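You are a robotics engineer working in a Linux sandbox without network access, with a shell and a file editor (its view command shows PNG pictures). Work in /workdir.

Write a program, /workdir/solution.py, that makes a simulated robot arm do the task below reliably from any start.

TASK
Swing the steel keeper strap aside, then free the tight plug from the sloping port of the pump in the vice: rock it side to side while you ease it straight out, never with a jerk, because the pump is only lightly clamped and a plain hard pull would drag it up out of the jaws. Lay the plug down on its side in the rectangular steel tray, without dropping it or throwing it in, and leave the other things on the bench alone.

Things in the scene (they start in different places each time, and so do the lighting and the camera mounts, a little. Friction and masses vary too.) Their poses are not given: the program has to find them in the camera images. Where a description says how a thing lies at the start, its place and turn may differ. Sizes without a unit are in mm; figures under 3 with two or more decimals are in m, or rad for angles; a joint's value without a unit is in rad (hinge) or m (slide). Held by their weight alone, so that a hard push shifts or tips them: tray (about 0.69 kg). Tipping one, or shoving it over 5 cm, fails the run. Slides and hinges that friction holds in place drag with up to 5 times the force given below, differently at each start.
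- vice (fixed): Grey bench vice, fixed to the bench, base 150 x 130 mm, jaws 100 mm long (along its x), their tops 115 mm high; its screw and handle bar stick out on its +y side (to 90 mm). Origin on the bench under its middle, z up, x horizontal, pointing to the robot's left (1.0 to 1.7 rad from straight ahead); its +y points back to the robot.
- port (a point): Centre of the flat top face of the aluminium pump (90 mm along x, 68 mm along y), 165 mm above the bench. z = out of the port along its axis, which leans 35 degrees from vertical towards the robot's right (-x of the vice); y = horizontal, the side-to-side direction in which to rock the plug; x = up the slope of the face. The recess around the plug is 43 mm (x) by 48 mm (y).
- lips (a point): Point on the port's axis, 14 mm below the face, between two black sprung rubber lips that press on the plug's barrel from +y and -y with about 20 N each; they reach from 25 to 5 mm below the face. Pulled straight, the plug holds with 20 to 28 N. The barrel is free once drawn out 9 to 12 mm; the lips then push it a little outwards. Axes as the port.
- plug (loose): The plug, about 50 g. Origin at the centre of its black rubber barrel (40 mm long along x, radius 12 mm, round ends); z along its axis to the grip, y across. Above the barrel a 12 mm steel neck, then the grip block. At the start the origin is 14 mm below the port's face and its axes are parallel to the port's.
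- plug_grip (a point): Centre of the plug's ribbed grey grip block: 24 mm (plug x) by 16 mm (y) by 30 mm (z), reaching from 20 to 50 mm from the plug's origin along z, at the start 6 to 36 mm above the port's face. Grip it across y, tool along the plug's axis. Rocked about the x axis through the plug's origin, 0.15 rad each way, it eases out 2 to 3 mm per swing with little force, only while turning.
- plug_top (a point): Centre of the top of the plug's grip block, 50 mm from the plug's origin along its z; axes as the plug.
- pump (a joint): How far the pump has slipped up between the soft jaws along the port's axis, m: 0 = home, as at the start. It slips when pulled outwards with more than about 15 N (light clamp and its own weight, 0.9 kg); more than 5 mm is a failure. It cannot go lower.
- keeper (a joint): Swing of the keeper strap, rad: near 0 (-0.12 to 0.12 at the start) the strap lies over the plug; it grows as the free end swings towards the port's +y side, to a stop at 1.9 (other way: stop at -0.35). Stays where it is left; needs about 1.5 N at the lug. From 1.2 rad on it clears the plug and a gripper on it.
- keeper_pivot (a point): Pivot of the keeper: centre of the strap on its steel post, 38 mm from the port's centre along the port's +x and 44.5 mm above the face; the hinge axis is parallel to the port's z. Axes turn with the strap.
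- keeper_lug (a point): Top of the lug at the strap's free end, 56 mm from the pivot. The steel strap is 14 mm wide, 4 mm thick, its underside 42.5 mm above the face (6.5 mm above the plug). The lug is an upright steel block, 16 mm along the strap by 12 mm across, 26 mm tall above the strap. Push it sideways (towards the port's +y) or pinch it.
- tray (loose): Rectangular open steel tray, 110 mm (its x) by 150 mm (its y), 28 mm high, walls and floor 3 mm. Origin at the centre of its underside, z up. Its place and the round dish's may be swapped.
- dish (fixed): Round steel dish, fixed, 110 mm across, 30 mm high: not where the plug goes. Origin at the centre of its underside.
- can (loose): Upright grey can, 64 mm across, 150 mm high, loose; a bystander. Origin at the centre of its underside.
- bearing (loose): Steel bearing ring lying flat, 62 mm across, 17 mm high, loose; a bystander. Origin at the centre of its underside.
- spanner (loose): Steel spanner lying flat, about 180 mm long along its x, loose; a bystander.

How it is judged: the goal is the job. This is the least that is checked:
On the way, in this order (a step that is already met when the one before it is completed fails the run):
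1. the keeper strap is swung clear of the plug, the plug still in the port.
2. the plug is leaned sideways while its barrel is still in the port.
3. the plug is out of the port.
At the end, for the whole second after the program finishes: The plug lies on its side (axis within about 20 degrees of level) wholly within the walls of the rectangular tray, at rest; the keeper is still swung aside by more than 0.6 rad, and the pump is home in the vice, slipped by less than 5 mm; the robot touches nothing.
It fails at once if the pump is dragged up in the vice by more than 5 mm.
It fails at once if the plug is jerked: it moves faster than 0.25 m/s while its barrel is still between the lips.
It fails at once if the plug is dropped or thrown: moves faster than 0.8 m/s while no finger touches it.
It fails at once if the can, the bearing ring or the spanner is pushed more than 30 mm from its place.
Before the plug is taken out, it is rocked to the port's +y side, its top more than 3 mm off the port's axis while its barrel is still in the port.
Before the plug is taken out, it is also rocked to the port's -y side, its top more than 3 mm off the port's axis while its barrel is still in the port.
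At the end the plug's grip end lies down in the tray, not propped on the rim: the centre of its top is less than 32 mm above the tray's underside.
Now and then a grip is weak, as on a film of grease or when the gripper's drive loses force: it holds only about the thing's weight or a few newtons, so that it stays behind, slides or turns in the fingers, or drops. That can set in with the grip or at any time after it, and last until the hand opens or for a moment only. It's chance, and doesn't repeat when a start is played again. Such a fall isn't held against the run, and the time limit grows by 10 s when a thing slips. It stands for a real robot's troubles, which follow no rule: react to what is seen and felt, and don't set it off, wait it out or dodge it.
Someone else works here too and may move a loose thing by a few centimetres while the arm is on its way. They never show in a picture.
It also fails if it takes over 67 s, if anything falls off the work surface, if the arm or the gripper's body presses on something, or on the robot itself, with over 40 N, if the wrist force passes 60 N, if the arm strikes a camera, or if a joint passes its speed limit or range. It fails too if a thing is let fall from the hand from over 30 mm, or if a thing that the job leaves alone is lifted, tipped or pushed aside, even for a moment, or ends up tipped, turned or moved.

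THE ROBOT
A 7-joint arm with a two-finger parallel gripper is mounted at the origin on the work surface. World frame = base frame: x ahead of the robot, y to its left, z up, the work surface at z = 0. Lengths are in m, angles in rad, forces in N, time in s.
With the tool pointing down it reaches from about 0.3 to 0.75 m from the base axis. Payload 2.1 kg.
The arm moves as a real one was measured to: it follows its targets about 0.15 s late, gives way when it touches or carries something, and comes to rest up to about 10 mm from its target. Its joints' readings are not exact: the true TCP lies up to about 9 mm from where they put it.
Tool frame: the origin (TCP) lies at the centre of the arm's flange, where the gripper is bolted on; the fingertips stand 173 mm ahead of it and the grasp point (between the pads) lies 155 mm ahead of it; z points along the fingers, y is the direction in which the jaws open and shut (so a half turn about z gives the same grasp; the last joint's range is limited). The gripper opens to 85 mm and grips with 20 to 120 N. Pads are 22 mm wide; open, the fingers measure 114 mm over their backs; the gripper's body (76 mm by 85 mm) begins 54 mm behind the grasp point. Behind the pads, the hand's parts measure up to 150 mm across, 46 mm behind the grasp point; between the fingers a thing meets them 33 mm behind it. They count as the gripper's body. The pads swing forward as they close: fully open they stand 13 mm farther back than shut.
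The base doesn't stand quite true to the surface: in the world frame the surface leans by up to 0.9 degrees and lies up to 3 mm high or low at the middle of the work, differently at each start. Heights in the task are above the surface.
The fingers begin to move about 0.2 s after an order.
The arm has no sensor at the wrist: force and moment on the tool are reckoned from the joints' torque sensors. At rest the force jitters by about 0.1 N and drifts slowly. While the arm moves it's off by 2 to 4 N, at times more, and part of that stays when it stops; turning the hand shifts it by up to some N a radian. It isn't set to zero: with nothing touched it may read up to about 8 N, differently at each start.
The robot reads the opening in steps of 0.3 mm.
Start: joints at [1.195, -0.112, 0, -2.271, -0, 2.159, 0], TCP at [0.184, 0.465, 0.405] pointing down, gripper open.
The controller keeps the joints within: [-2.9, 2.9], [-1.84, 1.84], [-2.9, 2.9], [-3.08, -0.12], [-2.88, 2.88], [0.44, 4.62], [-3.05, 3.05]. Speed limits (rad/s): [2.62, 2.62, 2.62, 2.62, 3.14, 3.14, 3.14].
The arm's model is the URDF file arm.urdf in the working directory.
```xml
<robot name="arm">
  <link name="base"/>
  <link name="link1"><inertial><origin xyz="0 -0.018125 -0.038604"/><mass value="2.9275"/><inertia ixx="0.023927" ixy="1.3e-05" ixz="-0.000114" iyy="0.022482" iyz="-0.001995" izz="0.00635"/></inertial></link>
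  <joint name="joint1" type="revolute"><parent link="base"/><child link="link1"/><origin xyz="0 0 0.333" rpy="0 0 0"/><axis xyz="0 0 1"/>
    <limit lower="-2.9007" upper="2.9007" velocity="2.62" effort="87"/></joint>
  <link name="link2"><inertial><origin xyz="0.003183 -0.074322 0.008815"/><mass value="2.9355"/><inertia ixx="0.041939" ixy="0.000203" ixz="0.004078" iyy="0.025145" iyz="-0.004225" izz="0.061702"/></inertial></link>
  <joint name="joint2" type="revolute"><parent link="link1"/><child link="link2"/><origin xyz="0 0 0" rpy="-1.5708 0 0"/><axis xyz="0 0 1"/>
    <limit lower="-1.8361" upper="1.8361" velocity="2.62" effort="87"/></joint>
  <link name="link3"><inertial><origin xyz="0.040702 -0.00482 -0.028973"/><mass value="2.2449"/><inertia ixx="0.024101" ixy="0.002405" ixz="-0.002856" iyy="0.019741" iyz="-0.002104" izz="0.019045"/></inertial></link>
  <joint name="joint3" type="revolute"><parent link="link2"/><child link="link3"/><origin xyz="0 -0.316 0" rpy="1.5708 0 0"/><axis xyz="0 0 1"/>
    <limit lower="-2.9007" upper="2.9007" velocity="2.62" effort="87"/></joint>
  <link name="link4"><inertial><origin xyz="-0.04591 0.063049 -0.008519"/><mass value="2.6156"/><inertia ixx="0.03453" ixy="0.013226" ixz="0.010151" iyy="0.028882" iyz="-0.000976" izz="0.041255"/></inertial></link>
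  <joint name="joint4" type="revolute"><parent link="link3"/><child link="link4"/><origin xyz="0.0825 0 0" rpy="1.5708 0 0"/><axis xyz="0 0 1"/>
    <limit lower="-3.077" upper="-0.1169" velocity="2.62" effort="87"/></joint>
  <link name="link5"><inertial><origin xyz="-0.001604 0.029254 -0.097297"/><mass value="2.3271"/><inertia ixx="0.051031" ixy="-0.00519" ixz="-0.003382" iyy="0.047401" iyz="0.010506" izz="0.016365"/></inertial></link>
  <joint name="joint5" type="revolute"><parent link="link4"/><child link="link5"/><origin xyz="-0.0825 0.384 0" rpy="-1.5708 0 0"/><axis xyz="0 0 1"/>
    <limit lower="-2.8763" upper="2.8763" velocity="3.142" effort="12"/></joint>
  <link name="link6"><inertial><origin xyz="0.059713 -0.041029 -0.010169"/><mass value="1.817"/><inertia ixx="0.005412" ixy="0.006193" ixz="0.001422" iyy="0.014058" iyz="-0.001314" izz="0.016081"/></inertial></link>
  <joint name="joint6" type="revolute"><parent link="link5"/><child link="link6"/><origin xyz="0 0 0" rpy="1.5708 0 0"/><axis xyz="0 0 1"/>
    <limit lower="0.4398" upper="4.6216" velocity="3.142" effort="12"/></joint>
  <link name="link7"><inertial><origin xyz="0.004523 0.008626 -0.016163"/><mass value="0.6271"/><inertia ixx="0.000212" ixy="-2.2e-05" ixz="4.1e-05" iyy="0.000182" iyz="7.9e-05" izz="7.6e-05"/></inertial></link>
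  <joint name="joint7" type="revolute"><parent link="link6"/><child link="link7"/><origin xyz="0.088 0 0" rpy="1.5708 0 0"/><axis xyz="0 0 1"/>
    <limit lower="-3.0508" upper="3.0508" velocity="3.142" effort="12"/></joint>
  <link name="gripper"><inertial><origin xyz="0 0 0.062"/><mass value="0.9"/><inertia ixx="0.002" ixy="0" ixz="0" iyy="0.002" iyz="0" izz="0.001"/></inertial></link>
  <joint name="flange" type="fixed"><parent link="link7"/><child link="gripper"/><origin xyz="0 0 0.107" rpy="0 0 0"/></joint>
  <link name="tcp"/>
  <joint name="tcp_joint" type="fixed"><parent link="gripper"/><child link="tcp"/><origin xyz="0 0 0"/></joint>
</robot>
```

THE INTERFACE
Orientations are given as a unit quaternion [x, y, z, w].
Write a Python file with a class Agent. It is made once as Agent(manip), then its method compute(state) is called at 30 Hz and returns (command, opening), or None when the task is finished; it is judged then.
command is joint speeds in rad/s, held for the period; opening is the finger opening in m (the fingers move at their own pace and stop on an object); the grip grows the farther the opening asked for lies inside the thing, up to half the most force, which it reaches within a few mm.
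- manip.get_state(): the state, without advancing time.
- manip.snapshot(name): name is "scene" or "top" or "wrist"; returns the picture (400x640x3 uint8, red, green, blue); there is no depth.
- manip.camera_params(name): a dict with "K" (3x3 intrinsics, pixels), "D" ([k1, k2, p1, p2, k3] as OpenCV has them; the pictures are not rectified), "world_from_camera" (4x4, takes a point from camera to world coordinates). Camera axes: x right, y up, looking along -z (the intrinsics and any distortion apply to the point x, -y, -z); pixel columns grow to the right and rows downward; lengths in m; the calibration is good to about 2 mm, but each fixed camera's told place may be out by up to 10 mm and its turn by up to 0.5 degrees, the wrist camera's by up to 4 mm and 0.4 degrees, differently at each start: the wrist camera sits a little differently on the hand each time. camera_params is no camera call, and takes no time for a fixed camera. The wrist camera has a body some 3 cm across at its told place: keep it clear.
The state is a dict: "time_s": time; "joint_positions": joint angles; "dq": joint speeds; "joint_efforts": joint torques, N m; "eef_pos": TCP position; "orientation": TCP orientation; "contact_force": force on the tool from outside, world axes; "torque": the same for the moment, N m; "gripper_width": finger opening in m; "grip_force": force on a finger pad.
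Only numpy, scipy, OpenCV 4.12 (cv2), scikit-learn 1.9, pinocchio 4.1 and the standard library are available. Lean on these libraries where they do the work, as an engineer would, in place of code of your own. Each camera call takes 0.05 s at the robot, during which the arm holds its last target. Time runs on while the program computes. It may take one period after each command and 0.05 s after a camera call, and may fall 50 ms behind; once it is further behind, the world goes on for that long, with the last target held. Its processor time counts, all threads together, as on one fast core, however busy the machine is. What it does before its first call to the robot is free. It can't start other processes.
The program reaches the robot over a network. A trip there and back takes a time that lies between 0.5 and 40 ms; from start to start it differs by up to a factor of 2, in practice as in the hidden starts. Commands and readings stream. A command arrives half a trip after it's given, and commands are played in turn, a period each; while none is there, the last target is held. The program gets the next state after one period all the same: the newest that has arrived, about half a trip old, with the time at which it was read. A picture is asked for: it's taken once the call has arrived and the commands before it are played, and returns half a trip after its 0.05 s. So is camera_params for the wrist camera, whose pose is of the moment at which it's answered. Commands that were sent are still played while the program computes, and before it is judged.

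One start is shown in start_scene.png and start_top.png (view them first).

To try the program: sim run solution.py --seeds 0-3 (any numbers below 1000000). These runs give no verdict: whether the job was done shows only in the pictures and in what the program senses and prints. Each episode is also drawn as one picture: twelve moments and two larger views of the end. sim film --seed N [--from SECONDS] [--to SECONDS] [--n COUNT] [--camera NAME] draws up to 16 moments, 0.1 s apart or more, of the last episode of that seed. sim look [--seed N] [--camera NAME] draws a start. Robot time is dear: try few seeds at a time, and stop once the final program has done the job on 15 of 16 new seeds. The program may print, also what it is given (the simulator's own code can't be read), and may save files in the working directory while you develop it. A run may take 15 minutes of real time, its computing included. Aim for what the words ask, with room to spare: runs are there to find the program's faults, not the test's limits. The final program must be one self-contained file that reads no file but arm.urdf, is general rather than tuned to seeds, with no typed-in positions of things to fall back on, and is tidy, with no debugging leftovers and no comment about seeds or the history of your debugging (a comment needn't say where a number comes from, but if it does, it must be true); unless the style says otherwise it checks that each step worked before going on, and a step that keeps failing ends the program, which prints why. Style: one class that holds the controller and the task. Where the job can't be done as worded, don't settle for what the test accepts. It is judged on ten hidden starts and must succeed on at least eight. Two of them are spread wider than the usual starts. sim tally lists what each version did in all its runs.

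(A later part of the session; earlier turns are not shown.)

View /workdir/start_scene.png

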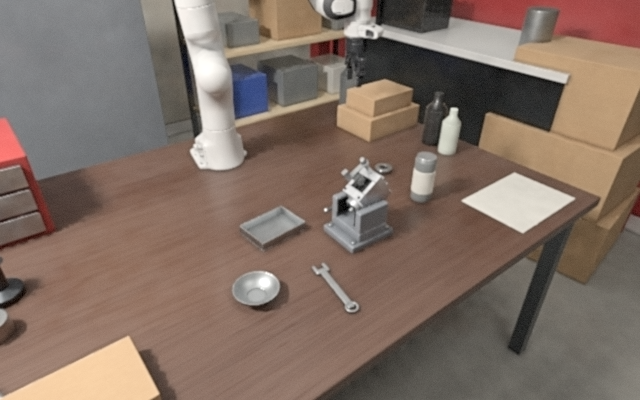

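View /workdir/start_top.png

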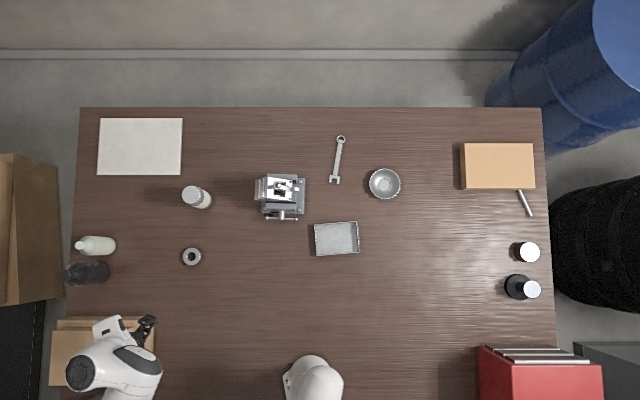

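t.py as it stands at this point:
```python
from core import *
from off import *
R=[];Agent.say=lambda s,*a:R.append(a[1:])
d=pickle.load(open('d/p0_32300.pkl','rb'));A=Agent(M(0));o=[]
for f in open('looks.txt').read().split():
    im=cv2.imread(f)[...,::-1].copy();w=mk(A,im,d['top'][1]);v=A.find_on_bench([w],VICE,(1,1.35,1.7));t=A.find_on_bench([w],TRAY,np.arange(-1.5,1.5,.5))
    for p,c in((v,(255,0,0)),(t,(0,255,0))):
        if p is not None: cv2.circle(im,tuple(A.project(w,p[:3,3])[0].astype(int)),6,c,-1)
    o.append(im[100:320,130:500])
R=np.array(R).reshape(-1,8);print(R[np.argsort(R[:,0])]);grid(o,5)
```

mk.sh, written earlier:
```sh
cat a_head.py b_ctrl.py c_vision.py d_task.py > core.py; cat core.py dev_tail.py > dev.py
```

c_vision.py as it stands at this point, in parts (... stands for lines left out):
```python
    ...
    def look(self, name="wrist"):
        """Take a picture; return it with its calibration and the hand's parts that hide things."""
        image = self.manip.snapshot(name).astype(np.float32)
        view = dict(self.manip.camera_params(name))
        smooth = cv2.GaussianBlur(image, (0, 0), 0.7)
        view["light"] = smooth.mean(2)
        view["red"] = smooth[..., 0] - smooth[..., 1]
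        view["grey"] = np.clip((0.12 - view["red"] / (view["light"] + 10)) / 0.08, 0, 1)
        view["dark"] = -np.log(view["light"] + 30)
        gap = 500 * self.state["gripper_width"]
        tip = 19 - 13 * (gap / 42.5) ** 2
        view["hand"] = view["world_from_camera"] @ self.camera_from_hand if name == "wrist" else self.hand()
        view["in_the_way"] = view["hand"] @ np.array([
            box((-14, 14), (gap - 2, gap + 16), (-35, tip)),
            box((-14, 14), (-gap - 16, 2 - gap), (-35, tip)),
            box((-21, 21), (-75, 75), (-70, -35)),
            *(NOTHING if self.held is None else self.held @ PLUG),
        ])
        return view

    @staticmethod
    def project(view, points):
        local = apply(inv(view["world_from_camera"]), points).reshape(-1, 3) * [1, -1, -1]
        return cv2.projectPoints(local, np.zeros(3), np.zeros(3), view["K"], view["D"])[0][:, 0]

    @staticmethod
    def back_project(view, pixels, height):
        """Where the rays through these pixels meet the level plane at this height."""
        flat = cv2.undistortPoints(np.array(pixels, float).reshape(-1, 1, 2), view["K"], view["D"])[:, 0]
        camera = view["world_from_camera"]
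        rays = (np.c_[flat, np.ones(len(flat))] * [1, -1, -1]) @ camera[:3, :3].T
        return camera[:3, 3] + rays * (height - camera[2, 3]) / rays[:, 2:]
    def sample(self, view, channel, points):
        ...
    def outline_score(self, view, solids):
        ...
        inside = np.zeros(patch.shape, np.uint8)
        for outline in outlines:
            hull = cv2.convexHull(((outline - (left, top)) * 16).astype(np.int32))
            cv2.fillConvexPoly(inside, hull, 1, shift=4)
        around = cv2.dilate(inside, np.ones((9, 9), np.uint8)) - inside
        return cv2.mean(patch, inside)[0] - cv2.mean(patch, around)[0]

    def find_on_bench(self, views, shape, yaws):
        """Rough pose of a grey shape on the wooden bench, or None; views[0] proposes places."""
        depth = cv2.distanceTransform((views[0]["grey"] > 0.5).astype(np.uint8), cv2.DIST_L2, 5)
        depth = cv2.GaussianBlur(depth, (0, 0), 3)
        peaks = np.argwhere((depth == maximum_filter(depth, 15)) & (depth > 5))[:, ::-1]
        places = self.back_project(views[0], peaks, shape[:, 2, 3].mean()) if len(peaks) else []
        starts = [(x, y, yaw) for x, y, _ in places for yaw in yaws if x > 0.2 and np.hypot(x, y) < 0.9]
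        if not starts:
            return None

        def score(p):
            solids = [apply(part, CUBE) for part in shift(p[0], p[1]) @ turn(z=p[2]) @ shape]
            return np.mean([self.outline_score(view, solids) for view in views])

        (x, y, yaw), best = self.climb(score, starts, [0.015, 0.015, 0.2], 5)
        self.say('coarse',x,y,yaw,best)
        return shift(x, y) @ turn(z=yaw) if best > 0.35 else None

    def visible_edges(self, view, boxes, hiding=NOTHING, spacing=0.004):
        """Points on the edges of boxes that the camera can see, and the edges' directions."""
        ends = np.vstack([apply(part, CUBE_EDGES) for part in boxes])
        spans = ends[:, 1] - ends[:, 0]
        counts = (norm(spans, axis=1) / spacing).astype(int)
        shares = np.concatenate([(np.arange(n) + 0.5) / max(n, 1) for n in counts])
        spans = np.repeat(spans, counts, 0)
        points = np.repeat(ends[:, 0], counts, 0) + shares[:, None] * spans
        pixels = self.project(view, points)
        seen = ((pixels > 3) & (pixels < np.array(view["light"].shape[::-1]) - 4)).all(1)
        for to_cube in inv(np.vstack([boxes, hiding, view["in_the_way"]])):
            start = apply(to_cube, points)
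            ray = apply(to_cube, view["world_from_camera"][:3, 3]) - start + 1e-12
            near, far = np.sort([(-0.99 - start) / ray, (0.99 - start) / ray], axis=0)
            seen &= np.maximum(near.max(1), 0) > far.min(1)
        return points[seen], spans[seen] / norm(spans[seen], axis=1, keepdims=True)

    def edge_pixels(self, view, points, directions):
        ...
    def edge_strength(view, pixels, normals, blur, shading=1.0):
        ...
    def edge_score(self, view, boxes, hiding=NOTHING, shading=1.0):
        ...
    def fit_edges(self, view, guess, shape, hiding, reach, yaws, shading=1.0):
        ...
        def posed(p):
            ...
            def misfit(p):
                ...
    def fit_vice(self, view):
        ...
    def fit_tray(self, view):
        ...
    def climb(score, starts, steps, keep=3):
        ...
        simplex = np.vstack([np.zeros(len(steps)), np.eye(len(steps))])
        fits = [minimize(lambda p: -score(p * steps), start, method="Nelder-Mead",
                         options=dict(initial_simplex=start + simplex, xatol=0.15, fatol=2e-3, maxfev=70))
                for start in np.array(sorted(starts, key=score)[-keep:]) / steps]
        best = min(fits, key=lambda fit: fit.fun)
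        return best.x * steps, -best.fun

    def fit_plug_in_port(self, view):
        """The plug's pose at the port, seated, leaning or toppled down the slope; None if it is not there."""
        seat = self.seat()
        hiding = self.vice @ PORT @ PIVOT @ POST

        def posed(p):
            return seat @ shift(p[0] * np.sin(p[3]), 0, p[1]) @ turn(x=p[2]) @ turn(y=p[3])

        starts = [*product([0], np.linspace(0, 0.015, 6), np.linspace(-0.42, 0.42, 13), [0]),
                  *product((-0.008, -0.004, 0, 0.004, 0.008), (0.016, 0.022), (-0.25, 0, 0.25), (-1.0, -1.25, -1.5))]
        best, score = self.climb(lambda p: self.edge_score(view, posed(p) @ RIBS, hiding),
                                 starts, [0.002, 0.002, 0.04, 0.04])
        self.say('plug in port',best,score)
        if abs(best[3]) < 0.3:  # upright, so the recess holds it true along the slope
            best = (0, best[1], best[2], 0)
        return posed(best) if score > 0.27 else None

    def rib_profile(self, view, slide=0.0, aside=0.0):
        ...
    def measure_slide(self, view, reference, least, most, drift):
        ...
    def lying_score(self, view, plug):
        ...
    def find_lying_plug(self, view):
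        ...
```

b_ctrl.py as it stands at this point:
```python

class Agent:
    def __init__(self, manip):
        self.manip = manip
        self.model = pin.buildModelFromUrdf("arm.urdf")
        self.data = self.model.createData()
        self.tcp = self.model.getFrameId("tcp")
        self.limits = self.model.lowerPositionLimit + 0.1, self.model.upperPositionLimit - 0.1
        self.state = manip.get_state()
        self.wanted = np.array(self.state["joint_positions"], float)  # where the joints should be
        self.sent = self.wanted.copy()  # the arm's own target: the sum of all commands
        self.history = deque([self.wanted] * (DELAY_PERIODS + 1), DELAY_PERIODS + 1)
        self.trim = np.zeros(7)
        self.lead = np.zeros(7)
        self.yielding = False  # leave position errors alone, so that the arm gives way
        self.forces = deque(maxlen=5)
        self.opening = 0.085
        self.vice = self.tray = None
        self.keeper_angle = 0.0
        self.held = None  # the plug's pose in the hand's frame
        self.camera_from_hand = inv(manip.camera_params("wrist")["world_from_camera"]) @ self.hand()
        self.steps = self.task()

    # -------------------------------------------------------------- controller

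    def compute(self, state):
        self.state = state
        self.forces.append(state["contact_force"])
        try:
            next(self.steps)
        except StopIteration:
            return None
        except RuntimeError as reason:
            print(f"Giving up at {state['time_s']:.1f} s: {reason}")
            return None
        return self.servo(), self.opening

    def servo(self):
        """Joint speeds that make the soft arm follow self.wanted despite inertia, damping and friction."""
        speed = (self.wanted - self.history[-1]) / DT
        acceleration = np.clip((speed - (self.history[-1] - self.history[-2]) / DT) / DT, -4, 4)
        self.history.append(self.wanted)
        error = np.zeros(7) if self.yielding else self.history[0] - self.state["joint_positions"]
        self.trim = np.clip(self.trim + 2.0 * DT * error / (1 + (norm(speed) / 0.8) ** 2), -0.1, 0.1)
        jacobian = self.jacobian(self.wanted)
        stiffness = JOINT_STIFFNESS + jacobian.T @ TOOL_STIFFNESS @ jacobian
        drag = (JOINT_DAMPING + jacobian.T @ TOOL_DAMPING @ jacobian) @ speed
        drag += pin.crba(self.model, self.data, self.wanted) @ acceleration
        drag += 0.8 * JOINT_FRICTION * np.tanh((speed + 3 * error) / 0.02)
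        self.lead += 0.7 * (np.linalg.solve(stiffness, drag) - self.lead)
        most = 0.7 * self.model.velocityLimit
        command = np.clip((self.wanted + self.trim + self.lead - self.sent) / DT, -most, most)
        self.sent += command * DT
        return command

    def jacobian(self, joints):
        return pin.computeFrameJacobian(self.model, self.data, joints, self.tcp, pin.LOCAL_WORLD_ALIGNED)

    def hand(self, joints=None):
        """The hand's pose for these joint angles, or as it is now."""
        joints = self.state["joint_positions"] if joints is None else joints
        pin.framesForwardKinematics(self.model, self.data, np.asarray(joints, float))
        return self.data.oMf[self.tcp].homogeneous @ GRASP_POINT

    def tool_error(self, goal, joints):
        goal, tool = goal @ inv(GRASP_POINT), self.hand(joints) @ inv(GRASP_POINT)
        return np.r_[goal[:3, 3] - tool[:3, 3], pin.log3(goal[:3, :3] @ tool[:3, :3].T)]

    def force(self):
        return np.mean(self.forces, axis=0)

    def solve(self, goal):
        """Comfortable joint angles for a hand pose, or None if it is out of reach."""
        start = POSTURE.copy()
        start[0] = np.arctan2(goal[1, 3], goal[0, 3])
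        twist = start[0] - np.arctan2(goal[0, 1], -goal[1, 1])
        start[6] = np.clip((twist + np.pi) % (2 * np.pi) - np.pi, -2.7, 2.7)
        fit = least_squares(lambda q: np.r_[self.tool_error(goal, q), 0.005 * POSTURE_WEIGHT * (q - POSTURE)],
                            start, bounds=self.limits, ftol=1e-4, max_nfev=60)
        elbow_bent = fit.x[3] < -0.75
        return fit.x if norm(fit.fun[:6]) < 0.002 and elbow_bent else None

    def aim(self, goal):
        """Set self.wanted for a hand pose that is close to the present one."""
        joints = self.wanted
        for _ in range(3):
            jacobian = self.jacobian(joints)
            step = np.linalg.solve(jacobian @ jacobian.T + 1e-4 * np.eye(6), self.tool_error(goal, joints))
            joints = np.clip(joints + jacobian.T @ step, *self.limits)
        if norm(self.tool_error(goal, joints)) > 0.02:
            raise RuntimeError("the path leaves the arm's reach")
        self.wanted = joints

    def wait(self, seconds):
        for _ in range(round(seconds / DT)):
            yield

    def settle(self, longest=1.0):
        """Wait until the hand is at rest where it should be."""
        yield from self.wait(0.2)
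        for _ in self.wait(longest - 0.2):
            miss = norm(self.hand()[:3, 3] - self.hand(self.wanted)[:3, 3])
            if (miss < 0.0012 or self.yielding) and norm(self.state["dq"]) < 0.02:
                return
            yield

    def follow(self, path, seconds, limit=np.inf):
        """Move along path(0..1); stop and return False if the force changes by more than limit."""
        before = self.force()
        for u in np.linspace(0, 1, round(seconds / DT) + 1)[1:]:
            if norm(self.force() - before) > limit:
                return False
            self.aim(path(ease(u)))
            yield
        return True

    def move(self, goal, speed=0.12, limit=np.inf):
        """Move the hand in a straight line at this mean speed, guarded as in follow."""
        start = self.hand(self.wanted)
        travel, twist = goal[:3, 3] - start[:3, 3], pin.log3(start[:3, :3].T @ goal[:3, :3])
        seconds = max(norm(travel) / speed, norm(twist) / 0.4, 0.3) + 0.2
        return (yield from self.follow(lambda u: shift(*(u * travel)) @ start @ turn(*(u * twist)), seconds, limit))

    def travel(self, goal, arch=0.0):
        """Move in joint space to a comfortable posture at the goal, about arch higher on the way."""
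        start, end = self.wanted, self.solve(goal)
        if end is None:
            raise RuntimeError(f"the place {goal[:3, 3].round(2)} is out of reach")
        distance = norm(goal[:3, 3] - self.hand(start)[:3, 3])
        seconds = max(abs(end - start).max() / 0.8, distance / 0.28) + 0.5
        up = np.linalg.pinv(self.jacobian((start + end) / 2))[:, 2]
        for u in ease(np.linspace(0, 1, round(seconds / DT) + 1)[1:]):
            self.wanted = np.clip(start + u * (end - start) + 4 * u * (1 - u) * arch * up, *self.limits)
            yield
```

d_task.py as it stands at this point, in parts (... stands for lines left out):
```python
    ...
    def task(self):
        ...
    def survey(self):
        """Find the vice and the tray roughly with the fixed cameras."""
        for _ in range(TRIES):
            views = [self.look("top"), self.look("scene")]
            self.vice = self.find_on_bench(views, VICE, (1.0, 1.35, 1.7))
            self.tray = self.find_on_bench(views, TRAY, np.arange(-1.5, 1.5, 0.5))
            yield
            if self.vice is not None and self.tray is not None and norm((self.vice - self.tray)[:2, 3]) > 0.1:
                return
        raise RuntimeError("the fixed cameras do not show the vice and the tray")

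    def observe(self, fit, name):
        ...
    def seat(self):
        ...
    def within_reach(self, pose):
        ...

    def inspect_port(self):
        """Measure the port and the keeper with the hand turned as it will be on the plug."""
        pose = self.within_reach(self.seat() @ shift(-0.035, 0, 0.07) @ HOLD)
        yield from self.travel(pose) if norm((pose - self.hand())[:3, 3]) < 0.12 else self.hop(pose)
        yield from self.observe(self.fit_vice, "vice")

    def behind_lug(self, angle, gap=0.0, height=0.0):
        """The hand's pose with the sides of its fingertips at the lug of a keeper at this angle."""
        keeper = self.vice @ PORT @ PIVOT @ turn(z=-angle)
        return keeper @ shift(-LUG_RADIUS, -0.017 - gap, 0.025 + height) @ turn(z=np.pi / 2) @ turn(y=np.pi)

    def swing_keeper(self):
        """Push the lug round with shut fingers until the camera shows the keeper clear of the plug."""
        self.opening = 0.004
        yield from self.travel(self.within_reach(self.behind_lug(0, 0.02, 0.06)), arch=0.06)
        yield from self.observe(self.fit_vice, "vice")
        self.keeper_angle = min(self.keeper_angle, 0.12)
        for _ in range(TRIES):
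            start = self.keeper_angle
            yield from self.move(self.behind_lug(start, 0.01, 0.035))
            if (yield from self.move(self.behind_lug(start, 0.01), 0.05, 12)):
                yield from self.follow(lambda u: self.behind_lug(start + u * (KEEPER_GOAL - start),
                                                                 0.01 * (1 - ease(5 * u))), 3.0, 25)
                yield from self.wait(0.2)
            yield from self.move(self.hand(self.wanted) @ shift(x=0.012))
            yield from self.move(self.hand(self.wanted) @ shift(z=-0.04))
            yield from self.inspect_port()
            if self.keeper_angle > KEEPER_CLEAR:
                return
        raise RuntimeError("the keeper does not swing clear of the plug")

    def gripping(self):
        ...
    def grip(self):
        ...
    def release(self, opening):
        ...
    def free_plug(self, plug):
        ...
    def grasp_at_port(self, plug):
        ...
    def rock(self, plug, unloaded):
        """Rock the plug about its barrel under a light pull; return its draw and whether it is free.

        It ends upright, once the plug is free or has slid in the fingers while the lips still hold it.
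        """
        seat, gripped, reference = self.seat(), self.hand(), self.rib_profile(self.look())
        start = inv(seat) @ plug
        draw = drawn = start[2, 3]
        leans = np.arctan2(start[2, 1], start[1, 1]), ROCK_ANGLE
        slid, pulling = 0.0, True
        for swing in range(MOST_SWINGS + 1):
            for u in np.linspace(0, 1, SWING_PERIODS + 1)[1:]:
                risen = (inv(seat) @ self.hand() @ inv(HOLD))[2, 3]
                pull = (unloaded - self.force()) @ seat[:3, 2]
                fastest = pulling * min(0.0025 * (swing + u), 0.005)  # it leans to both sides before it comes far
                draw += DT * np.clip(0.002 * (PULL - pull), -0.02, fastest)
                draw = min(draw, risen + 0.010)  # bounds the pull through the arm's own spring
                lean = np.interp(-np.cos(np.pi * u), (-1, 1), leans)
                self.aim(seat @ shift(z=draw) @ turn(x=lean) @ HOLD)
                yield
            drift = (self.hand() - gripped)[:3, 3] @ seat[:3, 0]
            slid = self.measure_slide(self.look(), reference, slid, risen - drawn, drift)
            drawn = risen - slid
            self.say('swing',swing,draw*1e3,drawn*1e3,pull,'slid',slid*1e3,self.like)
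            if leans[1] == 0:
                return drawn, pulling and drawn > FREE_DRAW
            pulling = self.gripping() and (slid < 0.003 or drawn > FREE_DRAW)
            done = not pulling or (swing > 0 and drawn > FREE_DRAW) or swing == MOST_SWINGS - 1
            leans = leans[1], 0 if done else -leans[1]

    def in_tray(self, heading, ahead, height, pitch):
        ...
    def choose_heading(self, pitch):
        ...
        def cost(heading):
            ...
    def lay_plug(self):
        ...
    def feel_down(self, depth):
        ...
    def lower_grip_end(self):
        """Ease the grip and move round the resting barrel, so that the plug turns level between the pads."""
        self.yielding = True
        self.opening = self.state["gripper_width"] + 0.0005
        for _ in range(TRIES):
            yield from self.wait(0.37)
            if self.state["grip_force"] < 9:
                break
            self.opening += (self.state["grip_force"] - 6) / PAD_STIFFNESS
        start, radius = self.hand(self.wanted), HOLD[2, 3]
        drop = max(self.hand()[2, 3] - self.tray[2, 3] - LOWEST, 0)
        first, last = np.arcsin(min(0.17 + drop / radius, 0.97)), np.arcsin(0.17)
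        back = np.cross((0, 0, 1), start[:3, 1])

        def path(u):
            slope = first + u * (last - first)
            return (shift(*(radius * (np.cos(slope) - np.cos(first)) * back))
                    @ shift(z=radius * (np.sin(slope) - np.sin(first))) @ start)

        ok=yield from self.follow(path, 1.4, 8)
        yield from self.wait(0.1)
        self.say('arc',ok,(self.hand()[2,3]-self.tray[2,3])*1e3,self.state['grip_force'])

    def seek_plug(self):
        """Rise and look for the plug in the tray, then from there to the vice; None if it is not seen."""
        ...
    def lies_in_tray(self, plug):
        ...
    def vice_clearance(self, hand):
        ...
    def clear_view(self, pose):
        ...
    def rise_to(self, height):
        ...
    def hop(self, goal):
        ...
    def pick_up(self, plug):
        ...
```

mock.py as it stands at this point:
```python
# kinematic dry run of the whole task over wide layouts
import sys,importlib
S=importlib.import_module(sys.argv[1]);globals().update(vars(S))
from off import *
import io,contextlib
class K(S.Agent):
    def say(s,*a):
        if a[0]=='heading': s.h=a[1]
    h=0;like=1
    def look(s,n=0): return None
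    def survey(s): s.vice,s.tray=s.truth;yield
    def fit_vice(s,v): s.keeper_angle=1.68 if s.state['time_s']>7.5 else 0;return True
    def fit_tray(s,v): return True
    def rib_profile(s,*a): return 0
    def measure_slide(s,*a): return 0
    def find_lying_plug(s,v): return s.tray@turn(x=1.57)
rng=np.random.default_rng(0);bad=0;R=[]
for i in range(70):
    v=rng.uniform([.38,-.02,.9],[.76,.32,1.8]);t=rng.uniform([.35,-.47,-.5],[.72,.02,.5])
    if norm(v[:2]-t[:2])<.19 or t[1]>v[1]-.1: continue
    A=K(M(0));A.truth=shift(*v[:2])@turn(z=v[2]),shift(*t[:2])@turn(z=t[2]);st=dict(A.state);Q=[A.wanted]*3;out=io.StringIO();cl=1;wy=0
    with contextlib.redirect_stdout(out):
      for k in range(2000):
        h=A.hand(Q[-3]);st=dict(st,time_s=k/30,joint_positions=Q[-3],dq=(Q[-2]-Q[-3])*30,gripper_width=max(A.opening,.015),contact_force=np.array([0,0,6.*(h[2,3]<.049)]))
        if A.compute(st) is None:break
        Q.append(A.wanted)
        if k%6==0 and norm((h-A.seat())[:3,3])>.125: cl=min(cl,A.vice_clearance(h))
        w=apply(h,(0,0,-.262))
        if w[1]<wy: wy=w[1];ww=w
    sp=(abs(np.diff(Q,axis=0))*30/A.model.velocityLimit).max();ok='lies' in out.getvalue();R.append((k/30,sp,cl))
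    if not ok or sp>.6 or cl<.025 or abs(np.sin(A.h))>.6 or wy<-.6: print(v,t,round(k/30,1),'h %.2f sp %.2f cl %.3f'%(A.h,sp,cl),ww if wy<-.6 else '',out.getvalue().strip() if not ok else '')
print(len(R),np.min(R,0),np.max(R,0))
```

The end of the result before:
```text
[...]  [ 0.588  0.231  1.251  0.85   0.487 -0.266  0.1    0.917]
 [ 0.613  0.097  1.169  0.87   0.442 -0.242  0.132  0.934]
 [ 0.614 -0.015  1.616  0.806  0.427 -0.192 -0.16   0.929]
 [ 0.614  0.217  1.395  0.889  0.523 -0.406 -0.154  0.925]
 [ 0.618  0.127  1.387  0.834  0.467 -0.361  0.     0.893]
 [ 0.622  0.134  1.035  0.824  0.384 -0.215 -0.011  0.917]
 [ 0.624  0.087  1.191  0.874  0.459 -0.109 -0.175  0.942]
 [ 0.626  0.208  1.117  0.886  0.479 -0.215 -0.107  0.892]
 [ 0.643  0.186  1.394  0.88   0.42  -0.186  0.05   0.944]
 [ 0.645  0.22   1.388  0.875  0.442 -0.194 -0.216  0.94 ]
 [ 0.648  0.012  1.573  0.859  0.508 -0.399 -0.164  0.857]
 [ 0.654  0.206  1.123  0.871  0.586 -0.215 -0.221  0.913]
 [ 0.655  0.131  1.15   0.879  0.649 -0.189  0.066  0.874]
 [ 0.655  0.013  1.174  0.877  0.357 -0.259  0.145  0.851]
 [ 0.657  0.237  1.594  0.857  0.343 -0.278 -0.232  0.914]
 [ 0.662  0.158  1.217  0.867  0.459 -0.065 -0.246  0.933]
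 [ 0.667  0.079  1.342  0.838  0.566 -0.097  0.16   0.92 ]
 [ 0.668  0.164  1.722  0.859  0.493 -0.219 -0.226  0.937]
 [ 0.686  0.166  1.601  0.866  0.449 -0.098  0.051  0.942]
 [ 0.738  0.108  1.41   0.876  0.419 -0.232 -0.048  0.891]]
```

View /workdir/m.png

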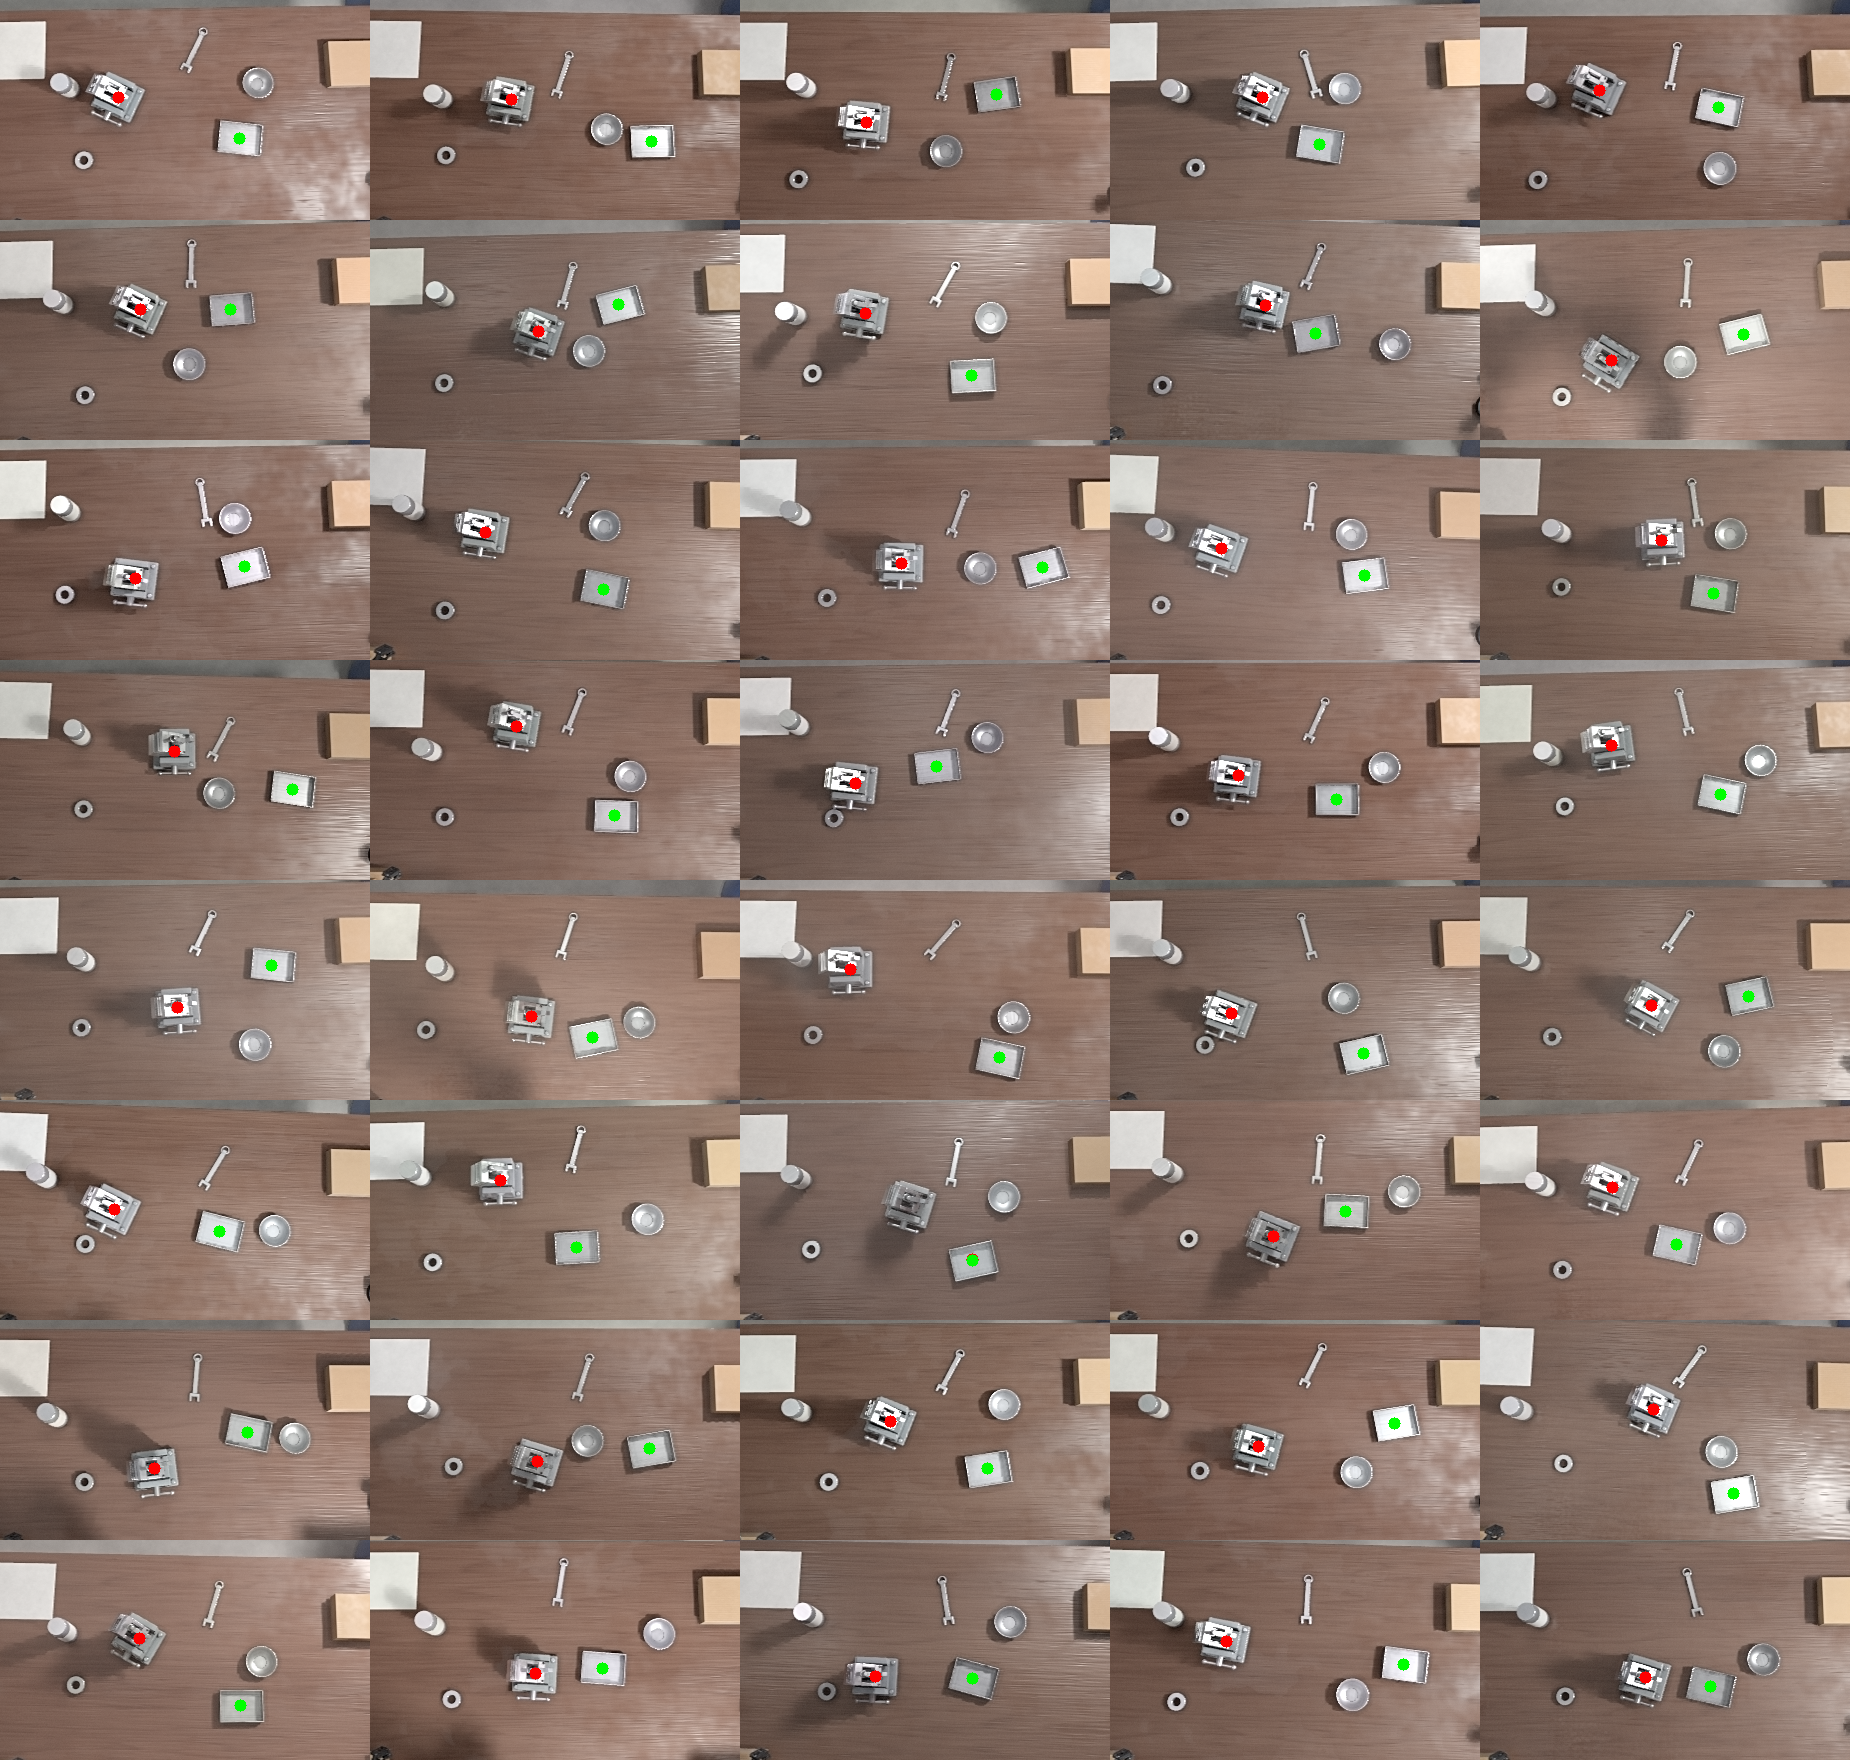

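```bash
cd /workdir; python - <<'E'
import re
s=open('c_vision.py').read()
s=s.replace('''        view["grey"] = np.clip((0.12 - view["red"] / (view["light"] + 10)) / 0.08, 0, 1)
''','''        redness = view["red"] / (view["light"] + 10)
        wood = np.clip(np.percentile(redness[::8, ::8], 75), 0.09, 0.18)
        view["grey"] = np.clip((0.7 - redness / float(wood)) / 0.45, 0, 1)
''')
a=s.index('    def find_on_bench');b=s.index('    def visible_edges')
c=s[s.index('    @staticmethod\n    def climb'):s.index('    def fit_plug_in_port')]
s=s[:a]+c+'''    def find_on_bench(self, views, shape, yaws):
        """Scores and rough poses for a grey shape on the wooden bench; views[0] proposes the places."""
        depth = cv2.distanceTransform((views[0]["grey"] > 0.5).astype(np.uint8), cv2.DIST_L2, 5)
        depth = cv2.GaussianBlur(depth, (0, 0), 3)
        peaks = np.argwhere((depth == maximum_filter(depth, 21)) & (depth > 4))
        places = [self.back_project(views[0], peak[::-1], shape[:, 2, 3].mean())[0] for peak in peaks]
        starts = [[(x, y, yaw) for yaw in yaws] for x, y, _ in places if x > 0.2 and np.hypot(x, y) < 0.9]

        def score(p):
            solids = [apply(part, CUBE) for part in shift(p[0], p[1]) @ turn(z=p[2]) @ shape]
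            return np.mean([self.outline_score(view, solids) for view in views])

        starts.sort(key=lambda group: max(map(score, group)))
        fits = [self.climb(score, group, [0.015, 0.015, 0.2], 2) for group in starts[-4:]]
        self.say('coarse',*[np.r_[p,b].round(2) for p,b in fits])
        return [(best, shift(x, y) @ turn(z=yaw)) for (x, y, yaw), best in fits if best > 0.3]

'''+s[b:].replace(c,'')
open('c_vision.py','w').write(s)

s=open('b_ctrl.py').read()
s=s.replace("Limit + 0.1","Limit + 0.07").replace("Limit - 0.1","Limit - 0.07")
s=s.replace('''    def aim(self, goal):
        """Set self.wanted for a hand pose that is close to the present one."""''','''    def step_to(self, goal):
        """Go on to a hand pose close to the present one: in one period, if the joints can keep up."""''')
s=s.replace('''        self.wanted = joints
''','''        periods = 1 + int((abs(joints - self.wanted) / (0.45 * DT * self.model.velocityLimit)).max())
        for between in np.linspace(self.wanted, joints, periods + 1)[1:]:
            self.wanted = between
            yield
''').replace("jacobian.T + 1e-4 *","jacobian.T + 4e-4 *")
s=s.replace("command = np.clip((self.wanted + self.trim + self.lead - self.sent) / DT, -most, most)","target = np.clip(self.wanted + self.trim + self.lead, self.limits[0] - 0.03, self.limits[1] + 0.03)\n        command = np.clip((target - self.sent) / DT, -most, most)")
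f=lambda s:re.sub(r"self\.aim\((.*)\)\n *yield\n",r"yield from self.step_to(\1)\n",s)
open('b_ctrl.py','w').write(f(s))

s=f(open('d_task.py').read())
a=s.index('            self.vice = self.find_on');b=s.index('        raise RuntimeError("the fixed')
s=s[:a]+'''            vices = self.find_on_bench(views, VICE, (1.0, 1.35, 1.7))
            trays = self.find_on_bench(views, TRAY, np.arange(-1.5, 1.5, 0.5))
            pairs = [(a + b, vice, tray) for (a, vice), (b, tray) in product(vices, trays)
                     if norm((vice - tray)[:2, 3]) > 0.11]
            yield
            if pairs:
                _, self.vice, self.tray = max(pairs, key=lambda pair: pair[0])
                return
'''+s[b:]
s=s.replace('''gap=0.0, height=0.0):
        """The hand's pose with the sides of its fingertips at the lug of a keeper at this angle."""
''','''gap, height=0.0, lean=0.0):
        """The hand's pose with the sides of its fingertips at the lug of a keeper at this angle.

        lean tips the hand towards the robot, to spare reach; it fades out over the swing.
        """
''').replace('''        return keeper @ shift(-LUG_RADIUS, -0.017 - gap, 0.025 + height) @ turn(z=np.pi / 2) @ turn(y=np.pi)''','''        place = keeper @ shift(-LUG_RADIUS, -0.017 - gap, 0.025 + height)
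        return place @ turn(x=lean * (angle / KEEPER_GOAL - 1)) @ turn(z=np.pi / 2) @ turn(y=np.pi)''')
a=s.index('        self.keeper_angle = min(');b=s.index('                yield from self.wait(0.2)\n            yield from self.move(self.hand(self.wanted) @ shift(x=0.012))')
s=s[:a]+'''        self.keeper_angle = min(self.keeper_angle, 0.12)
        lean = next((a for a in (0, 0.15) if self.solve(self.behind_lug(0, 0.025, 0.035, a)) is not None), 0.3)
        for _ in range(TRIES):
            start = self.keeper_angle

            def arc(u):
                return self.behind_lug(start + u * (KEEPER_GOAL - start), 0.01 * (1 - ease(5 * u)), lean=lean)

            yield from self.move(self.behind_lug(start, 0.01, 0.035, lean))
            if (yield from self.move(arc(0), 0.05, 12)):
                yield from self.follow(arc, 3.0, 25)
'''+s[b:]
s=s.replace('''        leans = np.arctan2(start[2, 1], start[1, 1]), ROCK_ANGLE
''','''        stretched = self.solve(seat @ shift(z=FREE_DRAW) @ turn(x=ROCK_ANGLE) @ HOLD) is None
        middle = -0.05 if stretched else 0.0  # at the end of its reach the arm leans farther in than out
        leans = np.arctan2(start[2, 1], start[1, 1]), middle + ROCK_ANGLE
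''').replace("0 if done else -leans[1]","0 if done else 2 * middle - leans[1]")
open('d_task.py','w').write(s)
E
cat >> mk.sh <<'E'
grep -v -e 'self\.say(' -e 'self\.like=' core.py | sed 's/ok=yield from/yield from/' > solution.py
E
sh mk.sh; python t.py | awk '{print}' >/dev/null 2>&1; sed -i 's/cl<.025 or abs(np.sin(A.h))>.6 or wy<-.6/cl<.012/;s/range(70)/range(120)/' mock.py; python mock.py solution; sim run dev_weak.py --seeds 8; sim run dev_weakcarry.py --seeds 227;  sim run dev.py --seeds 216
```

```text
[0.384 0.104 0.971] [ 0.591 -0.336  0.203] 5.1 h 0.00 sp 0.44 cl 0.035  Giving up at 5.1 s: the path leaves the arm's reach
[0.739 0.023 1.678] [ 0.372 -0.283 -0.07 ] 15.2 h 0.00 sp 0.45 cl 0.014  Giving up at 15.2 s: the path leaves the arm's reach
[0.385 0.144 1.064] [ 0.71  -0.03   0.461] 5.3 h 0.00 sp 0.43 cl 0.023  Giving up at 5.3 s: the path leaves the arm's reach
[0.749 0.004 1.603] [ 0.526 -0.406 -0.134] 15.1 h 0.00 sp 0.44 cl 0.017  Giving up at 15.1 s: the path leaves the arm's reach
[0.743 0.224 1.721] [ 0.699 -0.077 -0.378] 14.8 h 0.00 sp 0.43 cl 0.020  Giving up at 14.8 s: the path leaves the arm's reach
110 [5.067 0.33  0.013] [31.6    0.466  0.035]
seed 8: ran (44.11 s, 1.65 s of it while the program computed)
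  peaks (forces smoothed over 0.04 s; joint_speed as a share of its limit): {'wrist_N': 7.08, 'joint_speed': 0.37}; upsets: ['tray was moved 16 mm at 31.3 s']
  printed:
    0.0 coarse [0.65 0.4  0.63 0.22] [ 0.55 -0.22  1.    0.32] [ 0.53 -0.43  1.59  0.54] [0.52 0.24 1.54 0.82]
    0.0 coarse [ 0.3  -0.76 -0.55  0.35] [ 0.53  0.24 -0.02  0.56] [ 0.56 -0.23 -0.4   0.48] [ 0.53 -0.43 -0.11  0.81]
    3.4 vice [528.239 235.433 164.592] [-0.006  0.     1.516] 0.467
    3.4 keeper 0.0
    10.6 vice [524.462 234.295 164.253] [-0.003  0.002  1.527] 0.442
    10.6 keeper 1.65
    14.5 INJECT
    15.5 swing 0 1.292 -0.037 -0.128 slid 0.0 0.693
    16.6 swing 1 5.083 1.379 0.894 slid 0.0 0.809
    17.7 swing 2 9.78 2.577 3.575 slid 2.5 0.738
    18.7 swing 3 14.445 7.377 2.156 slid 3.5 0.616
    19.8 swing 4 14.445 7.982 1.883 slid 3.5 0.68
    The plug does not come with the hand; gripping it again.
    23.4 swing 0 9.274 7.809 -1.121 slid 0.0 0.899
    24.5 swing 1 13.066 7.015 3.033 slid 0.0 0.875
    25.6 swing 2 15.637 9.473 4.066 slid 0.0 0.931
    26.6 swing 3 20.05 13.686 3.637 slid 0.0 0.622
    27.7 swing 4 21.657 15.235 4.989 slid 0.0 0.63
    29.2 heading -0.262
    32.2 tray [ 539.115 -424.052    0.225] [-0.     0.    -0.137] 0.52
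    34.0 tray [ 537.715 -421.542   -2.711] [-0.001  0.001 -0.14 ] 0.542
    37.6 touch True 50.041
    39.8 arc True 26.13 7.224
    42.2 tray [ 540.035 -423.386    0.81 ] [-0.001  0.    -0.136] 0.525
    42.5 lying [353 130] [ 0.549 -0.401] 6.074 1.234 0.289
    42.5 lying [400 171] [ 0.586 -0.442] 3.142 0.275 0.068
    42.5 lying [402  94] [ 0.596 -0.376] 4.294 0.362 0.066
    42.5 lying [340 229] [ 0.527 -0.485] 2.827 0.28 0.053
    The plug lies in the tray after 42.5 s.
    tag 68938
seed 8 drawn, picture: /workdir/pics/film_16_8.png
1 run
seed 227: ran (57.6 s, 2.83 s of it while the program computed)
  peaks (forces smoothed over 0.04 s; joint_speed as a share of its limit): {'wrist_N': 9.05, 'joint_speed': 0.39}; upsets: ['tray was moved 24 mm at 24.6 s']
  printed:
    0.0 coarse [ 0.57 -0.28  1.96  0.4 ] [0.56 0.03 1.29 0.78] [0.57 0.03 1.28 0.78] [ 0.37 -0.19  1.8   0.51]
    0.0 coarse [0.57 0.05 1.02 0.44] [ 0.58  0.02 -0.39  0.6 ] [ 0.57 -0.29  0.8   0.53] [ 0.36 -0.19  0.2   0.84]
    3.6 vice [581.757  18.54  165.797] [-0.005 -0.003  1.231] 0.378
    3.6 keeper -0.125
    10.8 vice [578.909  14.983 165.976] [-0.004 -0.001  1.241] 0.412
    10.8 keeper 1.65
    15.7 swing 0 1.292 -0.352 -0.406 slid 0.0 0.785
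    16.8 swing 1 5.083 1.144 2.897 slid 0.0 0.943
    17.9 swing 2 8.19 3.346 4.122 slid 0.0 0.844
    18.9 swing 3 11.742 7.699 4.562 slid 0.0 0.826
    20.0 swing 4 13.645 9.779 4.047 slid 0.0 0.878
    21.1 swing 5 17.884 14.43 3.437 slid 0.0 0.911
    22.1 swing 6 22.795 19.974 3.69 slid 0.0 0.955
    23.0 INJECT
    23.6 heading 0.0
    25.4 tray [ 357.972 -193.191   -1.912] [-0.    -0.     0.196] 0.483
    27.1 tray [ 355.969 -192.225   -4.114] [-0.     0.     0.194] 0.464
    31.7 touch False 29.033
    34.2 tray [ 358.078 -192.907   -1.175] [0.    0.    0.197] 0.488
    34.5 lying [463 242] [ 0.477 -0.246] 2.618 1.348 0.277
    34.5 lying [392  86] [ 0.388 -0.124] 0.314 0.637 0.126
    34.5 lying [474 207] [ 0.48  -0.214] 0.209 0.516 0.091
    34.5 lying [394 142] [ 0.399 -0.171] 0.209 0.24 0.059
    The plug is not lying in the tray; fetching it.
    36.3 lying [342 166] [ 0.475 -0.246] 2.618 1.176 0.142
    36.3 lying [213 166] [ 0.371 -0.267] 4.503 0.217 0.046
    36.3 lying [174 164] [ 0.34  -0.272] 2.094 0.239 0.043
    36.3 lying [446 214] [ 0.567 -0.267] 1.571 0.375 0.04
    41.8 pick at 19.847
    43.7 picked 14.996
    44.4 heading 0.0
    47.0 tray [ 357.925 -193.354   -1.073] [ 0.    -0.     0.197] 0.479
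    48.7 tray [ 357.229 -192.645   -2.166] [-0.     0.     0.195] 0.488
    52.9 touch True 34.025
    55.7 tray [ 357.979 -193.204   -1.474] [0.    0.    0.196] 0.502
    56.0 lying [338 176] [ 0.359 -0.21 ] 3.246 1.26 0.325
    56.0 lying [389  87] [ 0.388 -0.124] 0.209 0.6 0.126
    56.0 lying [331 135] [ 0.346 -0.175] 3.456 0.292 0.071
    56.0 lying [393 144] [ 0.402 -0.172] 5.445 0.195 0.043
    The plug lies in the tray after 56.0 s.
    tag 36591
seed 227 drawn, picture: /workdir/pics/film_17_227.png
1 run
seed 216: ran (44.32 s, 1.71 s of it while the program computed)
  peaks (forces smoothed over 0.04 s; joint_speed as a share of its limit): {'wrist_N': 9.41, 'joint_speed': 0.35}; upsets: ['tray was moved 17 mm at 31.2 s']
  printed:
    0.0 coarse [0.58 0.46 1.33 0.22] [ 0.51 -0.29  1.47  0.38] [ 0.38 -0.22  1.5   0.45] [0.7  0.13 1.4  0.71]
    0.0 coarse [ 0.33  0.81 -0.2   0.28] [ 0.69  0.13 -0.19  0.53] [ 0.53 -0.27 -1.66  0.46] [ 0.38 -0.22  0.    0.66]
    4.1 vice [708.043 125.893 163.828] [-0.007  0.007  1.388] 0.409
    4.1 keeper 0.05
    11.5 vice [710.038 124.751 164.414] [-0.004  0.002  1.393] 0.46
    11.5 keeper 1.675
    16.4 swing 0 1.292 0.195 0.701 slid 0.0 0.847
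    17.5 swing 1 5.082 1.032 3.514 slid 0.0 0.582
    18.6 swing 2 7.034 2.28 3.858 slid 0.0 0.674
    19.7 swing 3 11.716 2.262 3.095 slid 4.5 0.642
    20.7 swing 4 11.716 3.776 4.781 slid 3.5 0.57
    The plug does not come with the hand; gripping it again.
    24.2 swing 0 5.068 5.475 -2.032 slid 0.0 0.872
    25.3 swing 1 8.859 4.959 0.009 slid 0.0 0.944
    26.4 swing 2 13.38 7.046 3.782 slid 0.0 0.87
    27.5 swing 3 17.743 14.703 1.866 slid 0.0 0.928
    28.5 swing 4 22.743 20.438 1.05 slid 0.0 0.98
    30.0 heading 0.0
    32.4 tray [ 403.188 -220.963    0.818] [-0.    -0.    -0.039] 0.486
    34.1 tray [ 401.632 -219.586    0.147] [-0.     0.    -0.038] 0.49
    37.6 touch True 47.809
    39.9 arc True 25.866 4.455
    42.4 tray [ 403.826 -220.72     1.601] [-0.   -0.   -0.04] 0.466
    42.7 lying [351 130] [ 0.411 -0.198] 6.178 1.252 0.34
    42.7 lying [343 225] [ 0.401 -0.282] 2.932 0.474 0.062
    42.7 lying [392 221] [ 0.445 -0.28 ] 0.105 0.384 0.059
    42.7 lying [445 174] [ 0.493 -0.24 ] 1.676 0.419 0.054
    The plug lies in the tray after 42.7 s.
    tag 29388
seed 216 drawn, picture: /workdir/pics/film_18_216.png
1 run
Traceback (most recent call last):
  File "/workdir/t.py", line 8, in <module>
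    if p is not None: cv2.circle(im,tuple(A.project(w,p[:3,3])[0].astype(int)),6,c,-1)
                                                      ~^^^^^^
TypeError: list indices must be integers or slices, not tuple
```

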